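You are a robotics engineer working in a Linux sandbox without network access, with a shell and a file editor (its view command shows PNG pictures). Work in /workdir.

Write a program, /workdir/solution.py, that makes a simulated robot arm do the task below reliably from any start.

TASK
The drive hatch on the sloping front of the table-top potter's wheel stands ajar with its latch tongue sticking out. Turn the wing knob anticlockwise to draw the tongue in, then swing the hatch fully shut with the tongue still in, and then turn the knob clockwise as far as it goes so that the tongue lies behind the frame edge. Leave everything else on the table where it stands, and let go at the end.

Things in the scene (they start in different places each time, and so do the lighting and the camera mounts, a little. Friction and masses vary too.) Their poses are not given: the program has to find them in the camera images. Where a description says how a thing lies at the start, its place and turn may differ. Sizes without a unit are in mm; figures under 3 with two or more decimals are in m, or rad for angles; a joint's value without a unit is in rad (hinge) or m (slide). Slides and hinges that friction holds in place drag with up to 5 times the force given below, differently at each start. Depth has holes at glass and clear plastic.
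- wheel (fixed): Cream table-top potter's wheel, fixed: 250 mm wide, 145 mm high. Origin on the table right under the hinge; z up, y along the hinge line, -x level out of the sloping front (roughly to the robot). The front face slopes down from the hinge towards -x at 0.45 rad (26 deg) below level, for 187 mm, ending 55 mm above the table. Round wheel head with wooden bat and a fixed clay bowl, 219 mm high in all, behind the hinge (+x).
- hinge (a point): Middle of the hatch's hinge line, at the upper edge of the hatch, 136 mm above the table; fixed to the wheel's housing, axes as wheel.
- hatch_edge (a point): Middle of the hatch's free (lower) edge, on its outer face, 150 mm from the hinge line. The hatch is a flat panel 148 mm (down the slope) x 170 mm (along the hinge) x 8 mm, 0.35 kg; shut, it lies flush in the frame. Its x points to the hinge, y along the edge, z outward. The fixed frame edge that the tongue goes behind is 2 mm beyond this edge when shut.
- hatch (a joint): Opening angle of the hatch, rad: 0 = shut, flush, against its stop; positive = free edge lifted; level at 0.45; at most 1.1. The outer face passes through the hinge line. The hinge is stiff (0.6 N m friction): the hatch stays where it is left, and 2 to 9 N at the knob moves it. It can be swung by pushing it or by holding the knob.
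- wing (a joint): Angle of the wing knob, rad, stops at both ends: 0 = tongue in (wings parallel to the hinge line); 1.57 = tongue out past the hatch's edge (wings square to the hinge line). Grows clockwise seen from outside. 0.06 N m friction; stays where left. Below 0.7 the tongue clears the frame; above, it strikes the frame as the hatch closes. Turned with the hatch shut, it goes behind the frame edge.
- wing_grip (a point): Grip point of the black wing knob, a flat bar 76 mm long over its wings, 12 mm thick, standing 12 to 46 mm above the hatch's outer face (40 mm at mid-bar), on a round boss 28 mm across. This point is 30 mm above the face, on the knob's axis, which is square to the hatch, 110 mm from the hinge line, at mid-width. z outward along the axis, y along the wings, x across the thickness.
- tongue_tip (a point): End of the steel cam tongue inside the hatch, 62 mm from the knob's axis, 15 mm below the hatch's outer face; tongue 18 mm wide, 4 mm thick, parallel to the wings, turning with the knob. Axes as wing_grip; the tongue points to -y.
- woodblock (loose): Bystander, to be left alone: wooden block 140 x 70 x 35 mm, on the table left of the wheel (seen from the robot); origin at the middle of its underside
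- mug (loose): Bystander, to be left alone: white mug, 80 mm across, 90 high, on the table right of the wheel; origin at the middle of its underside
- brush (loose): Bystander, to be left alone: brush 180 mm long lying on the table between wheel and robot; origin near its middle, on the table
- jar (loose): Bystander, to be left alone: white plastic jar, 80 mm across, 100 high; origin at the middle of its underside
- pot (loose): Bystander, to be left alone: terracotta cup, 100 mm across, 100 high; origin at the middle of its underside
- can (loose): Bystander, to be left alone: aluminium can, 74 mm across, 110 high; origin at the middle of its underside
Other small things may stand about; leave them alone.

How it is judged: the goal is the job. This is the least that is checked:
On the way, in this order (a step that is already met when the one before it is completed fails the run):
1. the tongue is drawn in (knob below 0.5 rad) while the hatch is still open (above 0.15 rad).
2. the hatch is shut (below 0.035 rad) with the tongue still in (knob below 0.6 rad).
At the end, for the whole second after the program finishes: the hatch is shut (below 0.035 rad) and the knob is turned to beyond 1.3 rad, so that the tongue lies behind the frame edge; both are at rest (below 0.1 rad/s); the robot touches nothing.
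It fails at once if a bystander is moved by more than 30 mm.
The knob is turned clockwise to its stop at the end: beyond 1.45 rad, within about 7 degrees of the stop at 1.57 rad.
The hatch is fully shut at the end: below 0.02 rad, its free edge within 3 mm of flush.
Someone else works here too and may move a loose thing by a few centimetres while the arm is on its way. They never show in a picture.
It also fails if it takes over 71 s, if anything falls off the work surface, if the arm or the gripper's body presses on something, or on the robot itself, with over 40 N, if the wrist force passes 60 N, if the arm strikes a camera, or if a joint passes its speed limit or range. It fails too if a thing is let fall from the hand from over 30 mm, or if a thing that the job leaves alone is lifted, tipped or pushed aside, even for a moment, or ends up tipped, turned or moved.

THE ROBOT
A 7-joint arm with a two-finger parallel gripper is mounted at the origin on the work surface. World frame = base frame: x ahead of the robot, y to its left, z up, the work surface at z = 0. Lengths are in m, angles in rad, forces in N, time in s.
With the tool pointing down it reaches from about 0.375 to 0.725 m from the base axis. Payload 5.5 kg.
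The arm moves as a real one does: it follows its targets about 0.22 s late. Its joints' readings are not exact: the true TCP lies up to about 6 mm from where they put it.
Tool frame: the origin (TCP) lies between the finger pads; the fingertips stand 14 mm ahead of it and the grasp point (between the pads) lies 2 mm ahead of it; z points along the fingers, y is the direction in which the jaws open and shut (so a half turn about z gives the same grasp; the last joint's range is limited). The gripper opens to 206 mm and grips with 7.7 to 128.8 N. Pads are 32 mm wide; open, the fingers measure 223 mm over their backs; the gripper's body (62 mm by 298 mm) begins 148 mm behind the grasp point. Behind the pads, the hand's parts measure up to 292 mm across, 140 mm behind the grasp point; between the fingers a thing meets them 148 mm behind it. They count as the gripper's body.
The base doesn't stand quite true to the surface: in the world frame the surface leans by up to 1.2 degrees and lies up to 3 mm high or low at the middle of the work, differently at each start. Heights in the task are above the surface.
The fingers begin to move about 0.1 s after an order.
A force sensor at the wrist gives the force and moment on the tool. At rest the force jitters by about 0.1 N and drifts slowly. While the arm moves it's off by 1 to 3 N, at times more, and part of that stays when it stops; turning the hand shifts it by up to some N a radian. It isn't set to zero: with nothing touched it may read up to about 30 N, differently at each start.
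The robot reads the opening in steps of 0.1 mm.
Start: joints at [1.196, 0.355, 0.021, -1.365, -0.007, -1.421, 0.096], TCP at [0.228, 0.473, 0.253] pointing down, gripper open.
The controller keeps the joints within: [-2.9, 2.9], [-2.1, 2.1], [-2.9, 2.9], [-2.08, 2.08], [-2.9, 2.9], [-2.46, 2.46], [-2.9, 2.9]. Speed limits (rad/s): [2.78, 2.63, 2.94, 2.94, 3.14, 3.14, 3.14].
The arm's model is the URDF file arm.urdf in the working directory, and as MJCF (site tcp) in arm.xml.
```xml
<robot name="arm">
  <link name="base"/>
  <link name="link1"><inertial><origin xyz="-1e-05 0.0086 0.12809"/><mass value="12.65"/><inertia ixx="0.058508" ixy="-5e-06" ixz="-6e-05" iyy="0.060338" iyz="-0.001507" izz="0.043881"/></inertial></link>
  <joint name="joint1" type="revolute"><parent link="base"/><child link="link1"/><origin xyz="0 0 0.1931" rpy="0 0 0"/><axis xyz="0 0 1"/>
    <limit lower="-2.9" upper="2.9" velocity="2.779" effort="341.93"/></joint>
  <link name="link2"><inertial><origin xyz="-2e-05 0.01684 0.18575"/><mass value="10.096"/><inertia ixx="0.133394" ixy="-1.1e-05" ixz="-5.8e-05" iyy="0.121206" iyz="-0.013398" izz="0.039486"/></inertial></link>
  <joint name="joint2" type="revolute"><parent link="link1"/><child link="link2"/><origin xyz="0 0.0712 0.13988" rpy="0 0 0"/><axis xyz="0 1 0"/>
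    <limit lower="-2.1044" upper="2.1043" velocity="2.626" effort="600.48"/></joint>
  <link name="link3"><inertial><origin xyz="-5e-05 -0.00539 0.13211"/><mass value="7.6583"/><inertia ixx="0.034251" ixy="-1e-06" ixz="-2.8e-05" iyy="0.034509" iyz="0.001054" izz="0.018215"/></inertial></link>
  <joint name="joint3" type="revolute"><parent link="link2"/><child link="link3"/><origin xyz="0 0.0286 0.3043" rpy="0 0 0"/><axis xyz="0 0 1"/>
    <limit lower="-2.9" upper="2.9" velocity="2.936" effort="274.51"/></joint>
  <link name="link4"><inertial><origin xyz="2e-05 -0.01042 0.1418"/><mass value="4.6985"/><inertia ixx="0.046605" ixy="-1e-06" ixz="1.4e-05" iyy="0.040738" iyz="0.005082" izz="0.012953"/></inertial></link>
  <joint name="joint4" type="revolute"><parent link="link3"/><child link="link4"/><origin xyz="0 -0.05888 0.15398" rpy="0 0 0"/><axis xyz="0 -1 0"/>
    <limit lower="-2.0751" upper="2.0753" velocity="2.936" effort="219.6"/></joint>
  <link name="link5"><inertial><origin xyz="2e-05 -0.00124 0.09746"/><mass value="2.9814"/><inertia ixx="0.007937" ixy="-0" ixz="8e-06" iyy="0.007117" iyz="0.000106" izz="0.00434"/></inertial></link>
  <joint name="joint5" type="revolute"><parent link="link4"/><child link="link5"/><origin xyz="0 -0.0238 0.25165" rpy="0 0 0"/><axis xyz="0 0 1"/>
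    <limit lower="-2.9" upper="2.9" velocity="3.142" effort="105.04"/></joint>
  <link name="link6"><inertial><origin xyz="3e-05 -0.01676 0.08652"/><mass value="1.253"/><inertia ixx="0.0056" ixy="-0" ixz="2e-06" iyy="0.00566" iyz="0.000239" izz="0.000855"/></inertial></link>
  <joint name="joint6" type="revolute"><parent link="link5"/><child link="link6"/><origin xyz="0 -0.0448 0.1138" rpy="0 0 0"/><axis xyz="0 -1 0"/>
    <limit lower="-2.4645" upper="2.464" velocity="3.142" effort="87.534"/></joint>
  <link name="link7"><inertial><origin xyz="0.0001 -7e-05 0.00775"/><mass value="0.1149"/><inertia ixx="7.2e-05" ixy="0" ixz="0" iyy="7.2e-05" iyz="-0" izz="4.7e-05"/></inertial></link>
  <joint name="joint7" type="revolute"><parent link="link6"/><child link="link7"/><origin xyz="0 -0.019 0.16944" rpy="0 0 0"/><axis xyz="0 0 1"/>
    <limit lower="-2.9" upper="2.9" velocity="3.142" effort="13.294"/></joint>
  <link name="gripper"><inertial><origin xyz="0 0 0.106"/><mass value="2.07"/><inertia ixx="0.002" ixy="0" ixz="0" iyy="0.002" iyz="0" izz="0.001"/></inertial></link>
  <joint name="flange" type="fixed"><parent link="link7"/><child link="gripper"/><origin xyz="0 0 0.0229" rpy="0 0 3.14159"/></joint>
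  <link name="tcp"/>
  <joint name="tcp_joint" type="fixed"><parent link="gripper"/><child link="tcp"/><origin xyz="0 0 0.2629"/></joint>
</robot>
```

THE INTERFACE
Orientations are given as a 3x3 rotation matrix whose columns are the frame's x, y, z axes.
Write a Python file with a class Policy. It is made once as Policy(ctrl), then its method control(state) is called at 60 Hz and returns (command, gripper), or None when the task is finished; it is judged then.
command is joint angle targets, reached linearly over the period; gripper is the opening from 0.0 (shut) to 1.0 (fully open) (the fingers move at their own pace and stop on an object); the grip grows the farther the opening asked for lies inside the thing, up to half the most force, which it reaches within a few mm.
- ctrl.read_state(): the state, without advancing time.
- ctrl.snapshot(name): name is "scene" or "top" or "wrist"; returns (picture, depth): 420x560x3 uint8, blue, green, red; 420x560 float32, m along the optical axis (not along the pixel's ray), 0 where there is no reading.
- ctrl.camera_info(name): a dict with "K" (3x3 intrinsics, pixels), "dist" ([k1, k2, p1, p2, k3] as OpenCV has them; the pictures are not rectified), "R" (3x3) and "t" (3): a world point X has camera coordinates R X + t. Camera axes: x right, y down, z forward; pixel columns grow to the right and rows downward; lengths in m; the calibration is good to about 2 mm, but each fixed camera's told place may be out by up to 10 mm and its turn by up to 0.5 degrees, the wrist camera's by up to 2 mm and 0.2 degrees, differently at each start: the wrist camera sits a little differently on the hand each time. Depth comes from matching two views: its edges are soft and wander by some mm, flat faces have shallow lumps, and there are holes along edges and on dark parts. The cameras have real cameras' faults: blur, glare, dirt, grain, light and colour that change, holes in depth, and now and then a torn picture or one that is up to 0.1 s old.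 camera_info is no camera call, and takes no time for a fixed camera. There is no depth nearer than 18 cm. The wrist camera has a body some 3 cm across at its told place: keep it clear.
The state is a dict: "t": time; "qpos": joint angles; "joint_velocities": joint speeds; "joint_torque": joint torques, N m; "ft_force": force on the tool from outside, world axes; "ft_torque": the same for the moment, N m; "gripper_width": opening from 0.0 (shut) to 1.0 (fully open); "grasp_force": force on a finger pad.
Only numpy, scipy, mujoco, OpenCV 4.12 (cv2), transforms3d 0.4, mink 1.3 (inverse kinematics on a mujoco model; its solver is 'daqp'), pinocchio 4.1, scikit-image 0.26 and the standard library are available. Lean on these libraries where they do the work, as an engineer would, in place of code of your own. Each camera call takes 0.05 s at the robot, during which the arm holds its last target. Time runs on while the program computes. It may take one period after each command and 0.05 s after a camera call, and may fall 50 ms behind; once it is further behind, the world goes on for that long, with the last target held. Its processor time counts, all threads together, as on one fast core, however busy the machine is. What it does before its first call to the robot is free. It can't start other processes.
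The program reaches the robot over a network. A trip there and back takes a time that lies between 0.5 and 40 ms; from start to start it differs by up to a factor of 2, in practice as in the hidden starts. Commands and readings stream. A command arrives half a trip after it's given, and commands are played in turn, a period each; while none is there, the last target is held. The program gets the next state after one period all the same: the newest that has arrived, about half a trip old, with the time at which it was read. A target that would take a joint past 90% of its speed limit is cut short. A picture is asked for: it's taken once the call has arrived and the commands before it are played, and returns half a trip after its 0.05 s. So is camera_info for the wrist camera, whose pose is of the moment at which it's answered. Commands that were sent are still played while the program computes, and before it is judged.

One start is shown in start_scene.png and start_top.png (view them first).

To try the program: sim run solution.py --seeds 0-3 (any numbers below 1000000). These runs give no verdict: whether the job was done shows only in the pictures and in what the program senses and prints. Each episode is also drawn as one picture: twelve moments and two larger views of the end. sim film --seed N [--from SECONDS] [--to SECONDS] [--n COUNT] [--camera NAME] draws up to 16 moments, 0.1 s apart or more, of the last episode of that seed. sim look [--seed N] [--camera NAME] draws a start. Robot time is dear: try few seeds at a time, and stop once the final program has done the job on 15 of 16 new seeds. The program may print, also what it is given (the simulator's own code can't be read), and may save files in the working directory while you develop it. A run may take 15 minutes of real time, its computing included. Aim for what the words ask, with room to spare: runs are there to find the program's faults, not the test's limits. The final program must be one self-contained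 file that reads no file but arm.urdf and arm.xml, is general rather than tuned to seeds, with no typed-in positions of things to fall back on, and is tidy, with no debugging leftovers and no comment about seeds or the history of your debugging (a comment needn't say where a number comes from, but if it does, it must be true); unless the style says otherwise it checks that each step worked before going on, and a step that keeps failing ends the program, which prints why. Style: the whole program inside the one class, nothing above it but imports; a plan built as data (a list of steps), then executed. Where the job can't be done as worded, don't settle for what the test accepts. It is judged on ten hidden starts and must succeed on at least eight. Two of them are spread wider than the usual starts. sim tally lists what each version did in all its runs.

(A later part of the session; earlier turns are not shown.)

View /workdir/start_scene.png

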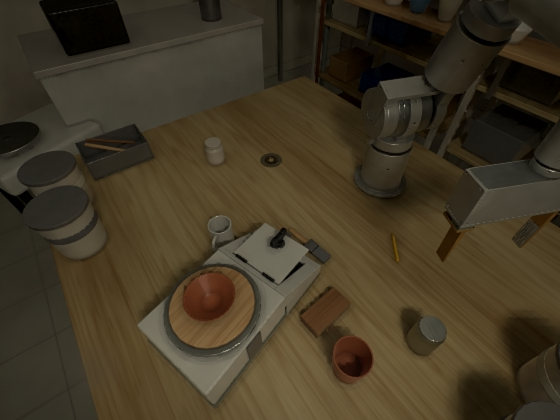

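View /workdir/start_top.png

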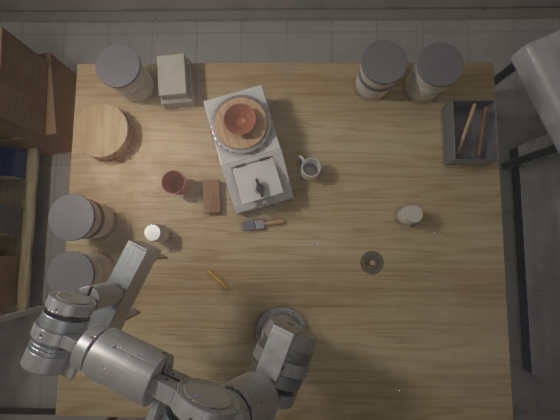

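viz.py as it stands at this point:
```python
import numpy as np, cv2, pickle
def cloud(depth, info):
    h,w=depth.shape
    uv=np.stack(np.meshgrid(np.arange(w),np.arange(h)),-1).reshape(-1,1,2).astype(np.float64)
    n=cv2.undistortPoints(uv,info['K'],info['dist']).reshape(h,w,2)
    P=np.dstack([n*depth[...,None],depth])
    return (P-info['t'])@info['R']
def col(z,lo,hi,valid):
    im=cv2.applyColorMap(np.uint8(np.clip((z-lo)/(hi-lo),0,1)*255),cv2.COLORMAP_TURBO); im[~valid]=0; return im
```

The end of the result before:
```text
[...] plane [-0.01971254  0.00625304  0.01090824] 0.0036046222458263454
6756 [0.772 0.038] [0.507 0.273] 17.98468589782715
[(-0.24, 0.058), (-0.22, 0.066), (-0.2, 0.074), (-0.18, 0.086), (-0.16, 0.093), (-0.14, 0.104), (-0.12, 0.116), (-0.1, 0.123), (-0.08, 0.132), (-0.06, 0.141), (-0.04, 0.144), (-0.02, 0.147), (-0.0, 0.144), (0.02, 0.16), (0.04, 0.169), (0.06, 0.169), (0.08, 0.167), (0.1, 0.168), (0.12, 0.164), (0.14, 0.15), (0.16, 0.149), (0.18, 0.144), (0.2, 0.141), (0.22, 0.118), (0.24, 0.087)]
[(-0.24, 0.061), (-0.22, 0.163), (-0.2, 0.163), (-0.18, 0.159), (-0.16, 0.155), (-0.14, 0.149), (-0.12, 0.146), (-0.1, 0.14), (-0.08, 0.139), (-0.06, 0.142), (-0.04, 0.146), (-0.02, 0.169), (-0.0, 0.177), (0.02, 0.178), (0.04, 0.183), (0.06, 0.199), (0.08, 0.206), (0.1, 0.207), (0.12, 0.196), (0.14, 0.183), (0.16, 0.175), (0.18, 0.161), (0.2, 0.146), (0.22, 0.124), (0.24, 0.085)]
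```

```bash
cd /workdir; cat > t2.py <<'E'
import numpy as np, mujoco, mink, time
from scipy.spatial.transform import Rotation as Rot
m=mujoco.MjModel.from_xml_path('arm.xml')
m.jnt_range[3]=[-2.4,2.4]
cfg=mink.Configuration(m); task=mink.FrameTask('tcp','site',1.,.3,lm_damping=1e-3); post=mink.PostureTask(m,np.array([0,0,1,0,0,0,0])*.01+1e-4); post.set_target(np.zeros(7)); lim=[mink.ConfigurationLimit(m)]
def T(R=np.eye(3),p=(0,0,0)):
    t=np.eye(4);t[:3,:3]=R;t[:3,3]=p;return t
def r(a,x): return T(Rot.from_euler(a,x).as_matrix())
def ik(X,q):
    cfg.update(q); task.set_target(mink.SE3.from_matrix(X))
    for i in range(30):
        cfg.integrate_inplace(mink.solve_ik(cfg,[task,post],1.,'daqp',limits=lim,damping=1e-6),1.)
    return cfg.q.copy(), np.linalg.norm(task.compute_error(cfg))
def grip(W,a,w,tau):
    return W@T(p=(0,0,.136))@r('y',a-.45)@T(p=(-.11,0,.03))@r('z',-w)@T(np.array([[0,1,0],[1,0,0],[0,0,-1.]]))@r('y',-tau)
for x,y,yaw in((.69,-.07,-.09),(.70,-.125,.19),(.71,-.04,0),(.70,.01,.31),(.64,-.1,0),(.64,.1,.3),(.64,-.1,-.3),(.64,0,-.3),(.76,0,0)):
    W=T(p=(x,y,0))@r('z',yaw); print(x,y,yaw)
    for tau in(0,.15,.3,.45):
        q=np.array([0,.355,0,-1.365,0,-1.42,0]); o=[]
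        for a,w in((.55,1.57),(.55,0),(0,0),(0,.4),(0,.8),(0,1.57)):
            q,e=ik(grip(W,a,w,tau),q); o.append(q[3])
        print('  ',tau,np.round(o,2),np.round(q,2),round(e,4))
t=time.time(); ik(grip(W,0,0,0),q); print((time.time()-t)/30)
E
python t2.py
```

```text
0.69 -0.07 -0.09
   0 [-1.13 -1.13 -2.1  -2.1  -2.1  -2.1 ] [ 0.01  0.25 -0.   -2.1  -0.13 -0.34  0.21] 0.0
   0.15 [-0.83 -1.15 -2.18 -2.07 -1.98 -1.88] [-0.    0.33 -0.   -1.88 -0.04 -0.63  0.12] 0.0
   0.3 [-0.4  -1.17 -2.16 -1.98 -1.82 -1.66] [-0.01  0.44 -0.   -1.66 -0.01 -0.9   0.08] 0.0
   0.45 [-1.7  -1.18 -2.1  -1.85 -1.64 -1.42] [-0.02  0.57 -0.   -1.42 -0.   -1.15  0.07] 0.0
0.7 -0.125 0.19
   0 [-1.04 -1.04 -1.86 -1.86 -1.86 -1.86] [-0.34  0.35  0.   -1.86  0.42 -0.58 -0.84] 0.0
   0.15 [-0.74 -1.18 -2.02 -1.95 -1.86 -1.72] [-0.27  0.41 -0.   -1.72  0.19 -0.75 -0.58] 0.0
   0.3 [-0.23 -1.3  -2.25 -2.02 -1.83 -1.54] [-0.21  0.5  -0.   -1.54  0.07 -0.96 -0.44] 0.0
   0.45 [-0.83 -1.42 -2.31 -2.03 -1.74 -1.33] [-0.17  0.62 -0.   -1.33 -0.   -1.19 -0.36] 0.0
0.71 -0.04 0
   0 [-1.06 -1.06 -2.03 -2.03 -2.03 -2.03] [ 0.02  0.29 -0.   -2.03 -0.02 -0.37  0.03] 0.0
   0.15 [-0.73 -1.09 -2.13 -2.02 -1.93 -1.82] [ 0.01  0.37 -0.   -1.82 -0.01 -0.65  0.02] 0.0
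   0.3 [-0.03 -1.13 -2.14 -1.95 -1.78 -1.6 ] [ 0.01  0.47 -0.   -1.6  -0.   -0.92  0.01] 0.0
   0.45 [-1.12 -1.15 -2.09 -1.83 -1.61 -1.36] [ 0.01  0.6  -0.   -1.36 -0.   -1.18  0.01] 0.0
0.7 0.01 0.31
   0 [-1.1  -1.1  -1.93 -1.93 -1.93 -1.93] [-0.1   0.31  0.   -1.93  0.36 -0.51 -0.7 ] 0.0
   0.15 [-0.81 -1.21 -2.1  -2.01 -1.92 -1.78] [-0.04  0.37 -0.   -1.78  0.16 -0.71 -0.46] 0.0
   0.3 [-0.38 -1.31 -2.27 -2.05 -1.86 -1.59] [ 0.    0.47 -0.   -1.59  0.06 -0.94 -0.34] 0.0
   0.45 [0.08 1.16 2.   1.75 1.5  1.15] [ 0.27  1.58  0.53  1.15 -0.95 -2.46 -0.87] 0.0006
0.64 -0.1 0
   0 [-1.31 -1.31 -2.14 -2.14 -2.14 -2.14] [-0.16  0.18 -0.   -2.14  0.19 -0.38 -0.32] 0.0
   0.15 [-1.07 -1.37 -2.31 -2.2  -2.1  -1.97] [-0.13  0.26 -0.   -1.97  0.07 -0.62 -0.18] 0.0
   0.3 [-0.78 -1.43 -2.36 -2.17 -1.99 -1.78] [-0.11  0.36 -0.   -1.78  0.02 -0.86 -0.13] 0.0
   0.45 [-0.37 -1.47 -2.34 -2.08 -1.86 -1.57] [-0.1   0.48 -0.   -1.57 -0.   -1.09 -0.1 ] 0.0
0.64 0.1 0.3
   0 [-1.31 -1.31 -2.15 -2.15 -2.15 -2.15] [ 0.16  0.18 -0.   -2.15  0.17 -0.37 -0.29] 0.0
   0.15 [-1.07 -1.37 -2.31 -2.2  -2.1  -1.97] [ 0.18  0.26 -0.   -1.97  0.06 -0.62 -0.16] 0.0
   0.3 [-0.78 -1.42 -2.36 -2.16 -1.99 -1.78] [ 0.2   0.36 -0.   -1.78  0.02 -0.86 -0.11] 0.0
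   0.45 [-0.37 -1.46 -2.33 -2.08 -1.85 -1.57] [ 0.21  0.48 -0.   -1.57 -0.   -1.09 -0.09] 0.0
0.64 -0.1 -0.3
   0 [-1.3  -1.3  -2.26 -2.26 -2.26 -2.26] [ 0.08  0.18 -0.   -2.26 -0.54 -0.32  0.87] 0.0
   0.15 [-1.05 -1.28 -2.24 -2.15 -2.08 -2.01] [ 0.05  0.26 -0.   -2.01 -0.18 -0.6   0.48] 0.0
   0.3 [-0.76 -1.25 -2.16 -2.01 -1.89 -1.79] [-0.    0.36 -0.   -1.79 -0.06 -0.85  0.33] 0.0
   0.45 [-0.34  0.94  1.76  1.56  1.4   1.3 ] [ 0.26  1.57  0.63  1.3  -1.22 -2.46 -0.57] 0.0008
0.64 0 -0.3
   0 [-1.32 -1.32 -2.26 -2.26 -2.26 -2.26] [ 0.35  0.2  -0.   -2.26 -0.72 -0.41  1.27] 0.0
   0.15 [-1.08 -1.26 -2.16 -2.09 -2.04 -2.02] [ 0.29  0.27 -0.   -2.02 -0.28 -0.63  0.8 ] 0.0
   0.3 [-0.81 -1.19 -2.04 -1.91 -1.82 -1.8 ] [ 0.21  0.36 -0.   -1.8  -0.1  -0.86  0.57] 0.0
   0.45 [-0.46 -1.1  -1.9  -1.72 -1.6  -1.58] [ 0.15  0.47 -0.   -1.58 -0.   -1.09  0.45] 0.0
0.76 0 0
   0 [-0.81 -0.81 -1.91 -1.91 -1.91 -1.91] [ 0.1   0.37 -0.   -1.91 -0.11 -0.41  0.2 ] 0.0
   0.15 [-0.27 -0.83 -1.98 -1.87 -1.78 -1.68] [ 0.09  0.46 -0.   -1.68 -0.04 -0.7   0.12] 0.0
   0.3 [-0.58  0.73  1.72  1.58  1.42  1.27] [ 0.26  1.68  0.35  1.27 -0.63 -2.46 -0.35] 0.0005
   0.45 [ 0.24 -0.85 -1.9  -1.64 -1.41 -1.17] [ 0.07  0.71 -0.   -1.17 -0.   -1.26  0.07] 0.0
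6.697972615559896e-05
```

```bash
cd /workdir; cat > probe2.py <<'E'
import numpy as np, pickle, os, cv2, mujoco, mink
from scipy.spatial.transform import Rotation as Rot
def cloud(depth, info):
    h,w=depth.shape
    uv=np.stack(np.meshgrid(np.arange(w),np.arange(h)),-1).reshape(-1,1,2).astype(np.float64)
    n=cv2.undistortPoints(uv,info['K'],info['dist']).reshape(h,w,2)
    return (np.dstack([n*depth[...,None],depth])-info['t'])@info['R']
def T(R=np.eye(3),p=(0,0,0)):
    t=np.eye(4);t[:3,:3]=R;t[:3,3]=p;return t
def r(a,x): return T(Rot.from_euler(a,x).as_matrix())
class Policy:
    def __init__(s, ctrl):
        s.c=ctrl; m=mujoco.MjModel.from_xml_path('arm.xml')
        s.cfg=mink.Configuration(m); s.task=mink.FrameTask('tcp','site',1.,.3,lm_damping=1.); s.post=mink.PostureTask(m,np.array([0,0,1,0,0,0,0])*.01+1e-4); s.post.set_target(np.zeros(7)); s.lim=[mink.ConfigurationLimit(m)]
        s.g=s.run(); s.log=[]
    def ik(s,X,q):
        s.cfg.update(q); s.task.set_target(mink.SE3.from_matrix(X))
        for i in range(60): s.cfg.integrate_inplace(mink.solve_ik(s.cfg,[s.task,s.post],1.,'daqp',limits=s.lim,damping=1e-6),1.)
        return s.cfg.q.copy()
    def control(s,st):
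        s.st=st; s.log.append((st,getattr(s,'q',st['qpos']))); return next(s.g,None)
    def go(s,q,d):
        q0=s.q
        for u in np.linspace(0,1,int(d*60)):
            s.q=q0+(q-q0)*u**3*(10-15*u+6*u*u); yield s.q,1.
        for i in range(40): yield s.q,1.
    def run(s):
        s.q=s.st['qpos']; d={}
        (im,dp),info=d['top']=s.c.snapshot('top'),s.c.camera_info('top')
        P=cloud(dp,info); H=P[...,2]
        m=np.uint8((H>.05)&(H<.25)&(dp>0)&(abs(P[...,1])<.4)&(P[...,0]>.35))
        n,l,st,ce=cv2.connectedComponentsWithStats(m); X=P[l==1+np.argmax(st[1:,4])][:,:2]
        c=np.array(cv2.minAreaRect(np.float32(X))[0]); u=np.linalg.svd(X-X.mean(0),full_matrices=False)[2][0]; u*=np.sign(u[0])
        W=d['W']=T(p=(*(c-.085*u),0))@r('z',np.arctan2(u[1],u[0])); print(W[:2,3],np.arctan2(u[1],u[0]))
        d['w']=[]
        for lean,x,z,dur in((-.25,-.15,.23,2.5),(-.4,-.16,.19,1.)):
            X=W@T(p=(x,0,z))@r('y',lean)@T(np.diag([1.,-1,-1]))
            q=s.ik(X,np.array([0,.355,0,-1.365,0,-1.42,0])); print(q)
            yield from s.go(q,dur)
            for k in range(2): d['w'].append((s.c.snapshot('wrist'),s.c.camera_info('wrist')))
        d['log']=s.log
        pickle.dump(d,open(f'data/w{len([f for f in os.listdir("data") if f[0]=="w"])}.pkl','wb'))
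E
sim run probe2.py --seeds 4-7
python - <<'E'
from viz import *
rows=[]
for k in range(4):
    d=pickle.load(open(f'data/w{k}.pkl','rb')); r=[]
    for j in(0,2):
        (im,dp),info=d['w'][j]; P=cloud(dp,info)
        r+=[im[:320,60:500],col(P[...,2],.04,.22,dp>0)[:320,60:500]]
    rows.append(np.hstack(r))
cv2.imwrite('pics/a.png',np.vstack(rows))
E
```

View /workdir/pics/a.png

```text
seed 4: ran (6.5 s, 0.05 s of it while the program computed)
  peaks (forces smoothed over 0.04 s; joint_speed as a share of its limit): {'wrist_N': 1.3, 'joint_speed': 0.29}
  printed:
    [ 0.73881803 -0.06705451] -0.26713562624189763
    [ 1.00306189e-01  2.92067713e-01 -4.48882362e-05 -1.57599809e+00
     -1.03095684e-01 -1.04191092e+00  4.09098601e-01]
    [ 1.60944433e-01  1.96433772e-01 -6.28918528e-05 -1.91211966e+00
     -2.59170593e-01 -6.82397538e-01  6.00742501e-01]
seed 5: ran (6.46 s)
  peaks (forces smoothed over 0.04 s; joint_speed as a share of its limit): {'wrist_N': 0.99, 'joint_speed': 0.19}
  printed:
    [0.69238374 0.15948772] -0.25457358753285947
    [ 5.67623261e-01  3.07459102e-01 -3.19579342e-05 -1.57210068e+00
     -2.04948260e-01 -1.09857784e+00  9.00677813e-01]
    [ 6.81207678e-01  2.48025571e-01 -4.71181478e-05 -1.87317885e+00
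     -4.40972252e-01 -8.24881189e-01  1.20600471e+00]
seed 6: ran (6.51 s, 0.05 s of it while the program computed)
  peaks (forces smoothed over 0.04 s; joint_speed as a share of its limit): {'wrist_N': 1.2, 'joint_speed': 0.26}
  printed:
    [0.64334459 0.02695751] -0.05190380953109021
    [ 2.27667897e-01  7.59587974e-02 -2.41274497e-05 -1.84033471e+00
     -8.19483210e-02 -9.86174819e-01  3.16583068e-01]
    [ 0.62807396  0.05627314 -0.337404   -2.0751     -0.18819435 -0.64632705
      0.47593589]
seed 7: ran (6.46 s)
  peaks (forces smoothed over 0.04 s; joint_speed as a share of its limit): {'wrist_N': 1.55, 'joint_speed': 0.26}
  printed:
    [0.71780134 0.15316634] -0.5162012677560923
    [ 6.03478610e-01  4.63317241e-01 -5.05682354e-05 -1.34644944e+00
     -2.38457345e-01 -1.23009251e+00  1.18817518e+00]
    [ 7.21537805e-01  4.30377814e-01 -7.68740209e-05 -1.60843926e+00
     -4.48563767e-01 -1.01318483e+00  1.46081428e+00]
seed 4 drawn, picture: /workdir/pics/film_8_4.png
seed 5 drawn, picture: /workdir/pics/film_8_5.png
seed 6 drawn, picture: /workdir/pics/film_8_6.png
seed 7 drawn, picture: /workdir/pics/film_8_7.png
4 run
```

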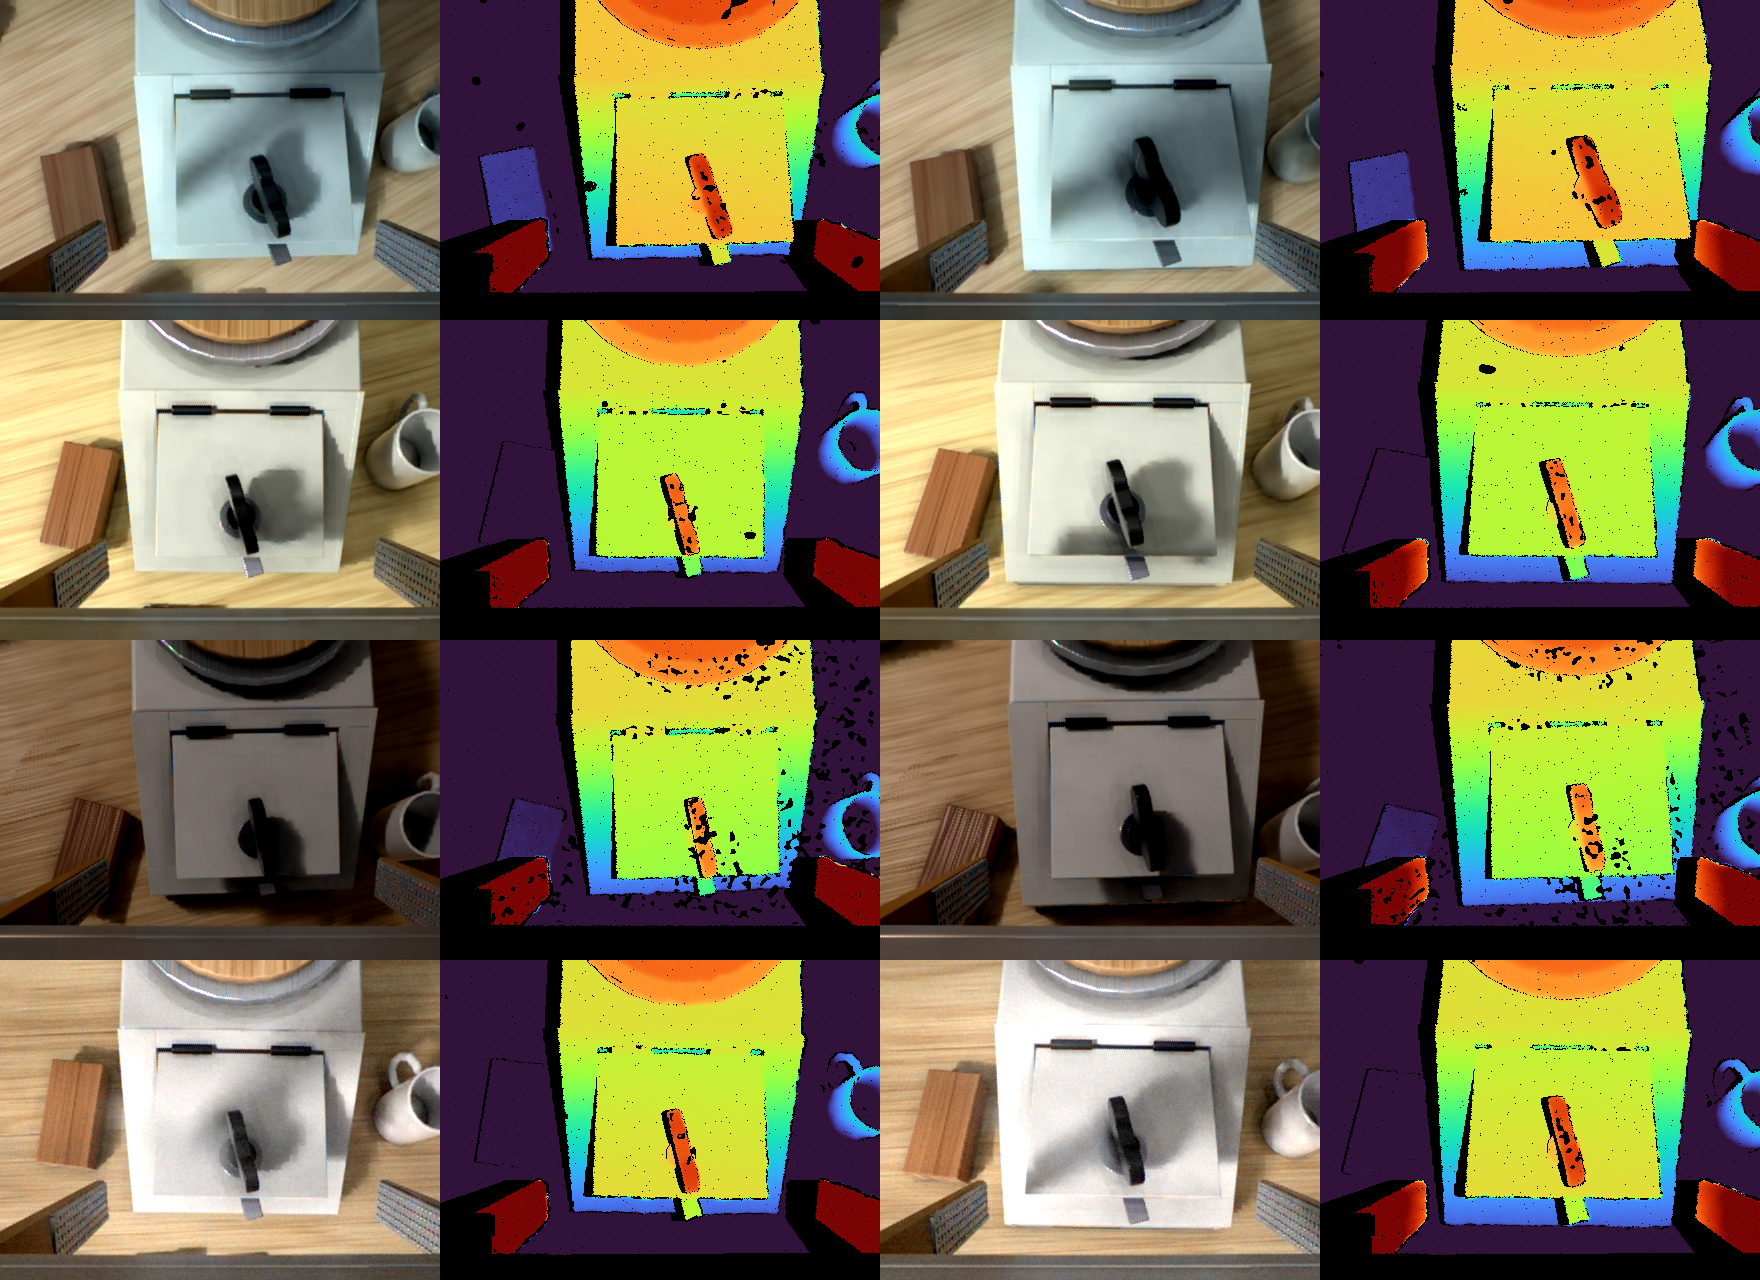

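```bash
cd /workdir; cat > t3.py <<'E'
from viz import *
np.set_printoptions(precision=4,suppress=True,linewidth=170)
def plane(Q,tols,n=None,d=None):
    if n is None: keep=np.ones(len(Q),bool)
    for tol in tols:
        if n is not None: keep=abs(Q@n-d)<tol
        c=Q[keep].mean(0); n=np.linalg.eigh(np.cov(Q[keep].T))[1][:,0]; n=n*np.sign(n[2]); d=n@c
    return n,d,np.std(Q[keep]@n-d)
def loc(P,W): return (P-W[:3,3])@W[:3,:3]
rows=[]
for k in range(4):
    d=pickle.load(open(f'data/w{k}.pkl','rb')); W=d['W']; r=[]
    print('seed',k+4,'yaw',np.arctan2(W[1,0],W[0,0]))
    for (im,dp),info in d['w']:
        P=cloud(dp,info)[dp>0]; L=loc(P,W)
        nt,dt,st=plane(P[abs(P[:,2])<.03],(1,.01,.004,.003))
        nh,dh,sh=plane(P[(abs(L[:,1])<.06)&(L[:,0]>-.12)&(L[:,0]<-.02)&(L[:,2]>.06)&((abs(L[:,1])>.035)|(L[:,0]>-.05))],(1,.01,.005,.003,.002))
        h=P@nh-dh; K=P[(h>.028)&(h<.055)&(abs(L[:,1])<.06)&(L[:,0]<-.04)&(L[:,0]>-.19)]
        c=K.mean(0); c-=nh*(c@nh-dh); y=W[:3,1]-nh*(W[:3,1]@nh); y/=np.linalg.norm(y); x=np.cross(y,nh)
        W2=W.copy(); W2[:3,3]=c+.11*x; L=loc(P,W2)
        s=(abs(L[:,1])>.093)&(abs(L[:,1])<.117)&(L[:,0]>-.155)&(L[:,0]<0)&(abs(L[:,2]-L[:,0]*.483)<.015)
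        nf,df,sf=plane(P[s],(1,.005,.003,.002))
        y=np.cross(nf,nt); y/=np.linalg.norm(y); y*=np.sign(y[1]); y2=np.cross(nf,nh); y2/=np.linalg.norm(y2)
        x=np.cross(y,nh); x/=np.linalg.norm(x); H=np.eye(4); H[:3,:3]=np.c_[x,np.cross(nh,x),nh]; H[:3,3]=c
        L=loc(P,H); F=L[(abs(L[:,2])<.003)&(L[:,0]<.05)&(L[:,0]>-.06)&(abs(L[:,1])<.11)]
        KK=loc(K,H); e=np.linalg.eigh(np.cov(KK[:,:2].T))[1]; e1=e[:,1]*np.sign(e[0,1]); e0=np.array([-e1[1],e1[0]])
        a=np.percentile(KK[:,:2]@e1,[1,99]); b=np.percentile(KK[:,:2]@e0,[3,97]); kc=a.mean()*e1+b.mean()*e0
        print(' rms',np.array([st,sh,sf]),'slope',np.arccos(nf@nt).round(3),'a',np.arccos(nf@nh).round(3),'yaw',np.arctan2(-y[0],y[1]).round(3),np.arctan2(-y2[0],y2[1]).round(3),'w',np.arctan2(e1[0],e1[1]).round(3),'knob',c+H[:3,:2]@kc,np.diff(a),np.diff(b),'edge mid',np.percentile(F[:,1],[1,99]).mean().round(4)-kc[1].round(4),'front',(np.percentile(F[:,0],1)-kc[0]).round(4),'hinge',((df-c@nf)/(x@nf)-kc[0]).round(4),'hz',((c+x*(.11+kc[0]))@nt-dt).round(4))
        img=np.zeros((400,440,3),np.uint8); S=L[(abs(L[:,0])<.05)&(abs(L[:,1])<.05)&(L[:,2]>-.003)&(L[:,2]<.06)]
        u=S[:,:2]@e1; v=S[:,:2]@e0
        img[np.clip(np.int32(220-S[:,2]*4000),0,399),np.clip(np.int32(220+u*4000),0,439)]=255
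        img[np.clip(np.int32(320+v*4000),240,399),np.clip(np.int32(220+u*4000),0,439)]=col(S[:,2][:,None],0,.05,np.ones((len(S),1),bool))[:,0]
        for z in range(0,51,10): img[220-z*4,::4]=(0,255,0)
        r.append(cv2.dilate(img,np.ones((2,2))))
    rows.append(np.hstack(r))
    for i in(0,60,100,188,-1): s,q=d['log'][i]; print('  ',round(s['t'],2),s['ft_force'],s['ft_torque'],s['qpos']-q)
cv2.imwrite('pics/a.png',np.vstack(rows))
E
python t3.py
```

View /workdir/pics/a.png

```text
seed 4 yaw -0.5162012677560923
 rms [0.0009 0.0007 0.0008] slope 0.45 a 0.532 yaw -0.492 -0.49 w 1.272 knob [0.6072 0.185  0.1552] [0.0708] [0.0129] edge mid 0.001 front -0.0376 hinge 0.1096 hz 0.1356
 rms [0.0009 0.0007 0.0008] slope 0.449 a 0.531 yaw -0.492 -0.49 w 1.283 knob [0.6071 0.1853 0.1552] [0.0704] [0.0124] edge mid 0.0008 front -0.0373 hinge 0.1099 hz 0.1356
 rms [0.0009 0.0007 0.0008] slope 0.449 a 0.531 yaw -0.494 -0.492 w 1.247 knob [0.6062 0.1849 0.1551] [0.0694] [0.0134] edge mid 0.0013 front -0.0374 hinge 0.1111 hz 0.1358
 rms [0.0009 0.0007 0.0008] slope 0.45 a 0.531 yaw -0.494 -0.492 w 1.268 knob [0.6065 0.1846 0.155 ] [0.0699] [0.0131] edge mid 0.0014 front -0.0377 hinge 0.1105 hz 0.1358
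   0.0 [  5.1726 -17.3886   1.9711] [-0.3823 -0.1072  0.008 ] [0. 0. 0. 0. 0. 0. 0.]
   1.06 [  4.5676 -17.5513   1.9366] [-0.3198  0.0462 -0.0758] [ 0.0793 -0.0156  0.0062 -0.0058  0.0315 -0.0264 -0.1437]
   1.73 [  4.7621 -18.6011   3.1232] [-0.2528  0.1623 -0.2545] [ 0.089  -0.0174  0.0061 -0.0059  0.0358 -0.0301 -0.1656]
   3.19 [  4.9565 -17.5861   2.0019] [-0.0554  0.381  -0.2971] [ 0.0004 -0.0001  0.0001 -0.      0.0001 -0.     -0.0001]
   5.03 [  5.1542 -17.569    2.1615] [ 0.1288  0.6603 -0.3347] [-0.0005  0.0002  0.      0.0005  0.0001 -0.0001 -0.0001]
seed 5 yaw -0.26713562624189763
 rms [0.001  0.0007 0.0008] slope 0.45 a 0.428 yaw -0.275 -0.275 w 1.277 knob [ 0.6356 -0.043   0.1359] [0.0718] [0.0119] edge mid 0.0004 front -0.037 hinge 0.1112 hz 0.1366
 rms [0.001  0.0007 0.0008] slope 0.451 a 0.429 yaw -0.275 -0.274 w 1.291 knob [ 0.636  -0.0431  0.1359] [0.0718] [0.0118] edge mid 0.0006000000000000001 front -0.0374 hinge 0.1105 hz 0.1366
 rms [0.0009 0.0007 0.0008] slope 0.45 a 0.428 yaw -0.276 -0.277 w 1.3 knob [ 0.6358 -0.0439  0.136 ] [0.0718] [0.0124] edge mid 0.0005 front -0.0377 hinge 0.1113 hz 0.1366
 rms [0.0009 0.0007 0.0008] slope 0.45 a 0.428 yaw -0.275 -0.276 w 1.3 knob [ 0.6356 -0.0441  0.1359] [0.0713] [0.0126] edge mid 0.0007 front -0.0375 hinge 0.1113 hz 0.1366
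   0.0 [-21.5425  -1.6531  -6.6017] [ 0.0393  0.6584 -0.2359] [0. 0. 0. 0. 0. 0. 0.]
   1.11 [-21.5973   0.04    -6.0396] [ 0.0805  0.8206 -0.212 ] [ 0.1461  0.0094  0.0063  0.0284  0.0141 -0.0509 -0.0414]
   1.77 [-19.9911  -1.9566  -6.8686] [-0.0319  0.9146 -0.1765] [ 0.1641  0.0107  0.006   0.032   0.0156 -0.0584 -0.0477]
   3.24 [-21.4008  -1.0748  -6.7423] [ 0.1661  1.2029 -0.1303] [ 0.0006  0.      0.0001  0.0001  0.     -0.     -0.    ]
   5.08 [-21.4453  -1.1348  -6.7774] [ 0.2495  1.5544 -0.1562] [-0.0002  0.0003  0.      0.0006  0.0001 -0.0002 -0.0001]
seed 6 yaw -0.2545735875328595
 rms [0.001  0.0008 0.0008] slope 0.449 a 0.355 yaw -0.221 -0.219 w 1.383 knob [0.5844 0.1642 0.1308] [0.0712] [0.0129] edge mid 0.0007 front -0.037 hinge 0.1106 hz 0.136
 rms [0.001  0.0007 0.0008] slope 0.449 a 0.356 yaw -0.222 -0.222 w 1.382 knob [0.5849 0.1642 0.1308] [0.0709] [0.0126] edge mid 0.0006000000000000001 front -0.0375 hinge 0.1099 hz 0.136
 rms [0.0009 0.0007 0.0008] slope 0.45 a 0.357 yaw -0.224 -0.222 w 1.382 knob [0.5842 0.1635 0.1309] [0.0712] [0.0123] edge mid 0.0006000000000000001 front -0.0373 hinge 0.1105 hz 0.1359
 rms [0.0009 0.0007 0.0008] slope 0.451 a 0.358 yaw -0.224 -0.221 w 1.383 knob [0.5841 0.1633 0.1309] [0.0703] [0.0127] edge mid 0.0008 front -0.0373 hinge 0.1104 hz 0.1359
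   0.0 [  4.4324 -22.0205  -4.248 ] [-1.3233 -0.4392  0.9185] [0. 0. 0. 0. 0. 0. 0.]
   1.06 [  2.5632 -20.7527  -4.2759] [-1.3667 -0.2929  0.8336] [ 0.083   0.0076  0.0054  0.0275  0.0266 -0.043  -0.1057]
   1.73 [  5.2124 -22.6035  -3.9375] [-1.5344 -0.0724  0.3363] [ 0.0933  0.0086  0.0053  0.031   0.0303 -0.0494 -0.1219]
   3.19 [  4.6046 -22.3296  -4.2927] [-1.4527  0.27   -0.1604] [ 0.0004  0.      0.      0.0001  0.     -0.     -0.    ]
   5.03 [  4.5552 -22.0023  -4.2582] [-1.3661  0.607  -0.3608] [-0.0005  0.0002  0.      0.0005  0.0002 -0.0002 -0.0001]
seed 7 yaw -0.05190380953109021
 rms [0.001  0.0007 0.0008] slope 0.448 a 0.502 yaw -0.063 -0.064 w 1.322 knob [0.537  0.0283 0.1464] [0.0718] [0.0123] edge mid 0.0007 front -0.0375 hinge 0.1113 hz 0.1369
 rms [0.001  0.0007 0.0008] slope 0.449 a 0.504 yaw -0.062 -0.061 w 1.325 knob [0.5375 0.0285 0.1464] [0.0715] [0.0122] edge mid 0.0005 front -0.0379 hinge 0.1108 hz 0.1369
 rms [0.0009 0.0007 0.0008] slope 0.45 a 0.504 yaw -0.064 -0.065 w 1.329 knob [0.5358 0.0277 0.1463] [0.0715] [0.0126] edge mid 0.0009 front -0.0367 hinge 0.1127 hz 0.137
 rms [0.0009 0.0007 0.0008] slope 0.45 a 0.504 yaw -0.064 -0.065 w 1.322 knob [0.5362 0.0275 0.1463] [0.0714] [0.0129] edge mid 0.0012000000000000001 front -0.037 hinge 0.1124 hz 0.1369
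   0.0 [-9.9053 24.7265  2.7842] [0.6427 0.2488 0.0776] [0. 0. 0. 0. 0. 0. 0.]
   1.11 [-10.0015  25.8678   2.6312] [ 0.683   0.3864 -0.075 ] [ 0.1286  0.0373  0.0061  0.0637  0.0112 -0.058  -0.0292]
   1.77 [-9.5005 25.0955  2.6122] [ 0.5846  0.6046 -0.4559] [ 0.1445  0.042   0.0056  0.0718  0.0123 -0.0667 -0.0337]
   3.24 [-9.8375 24.5525  2.9703] [ 0.7841  0.9477 -0.6442] [ 0.0006  0.0001  0.      0.0002  0.     -0.     -0.    ]
   5.08 [-9.768  24.4075  2.8425] [ 0.8442  1.2773 -0.5272] [-0.0016  0.0002  0.0005  0.0034  0.0001 -0.0002 -0.0001]
```

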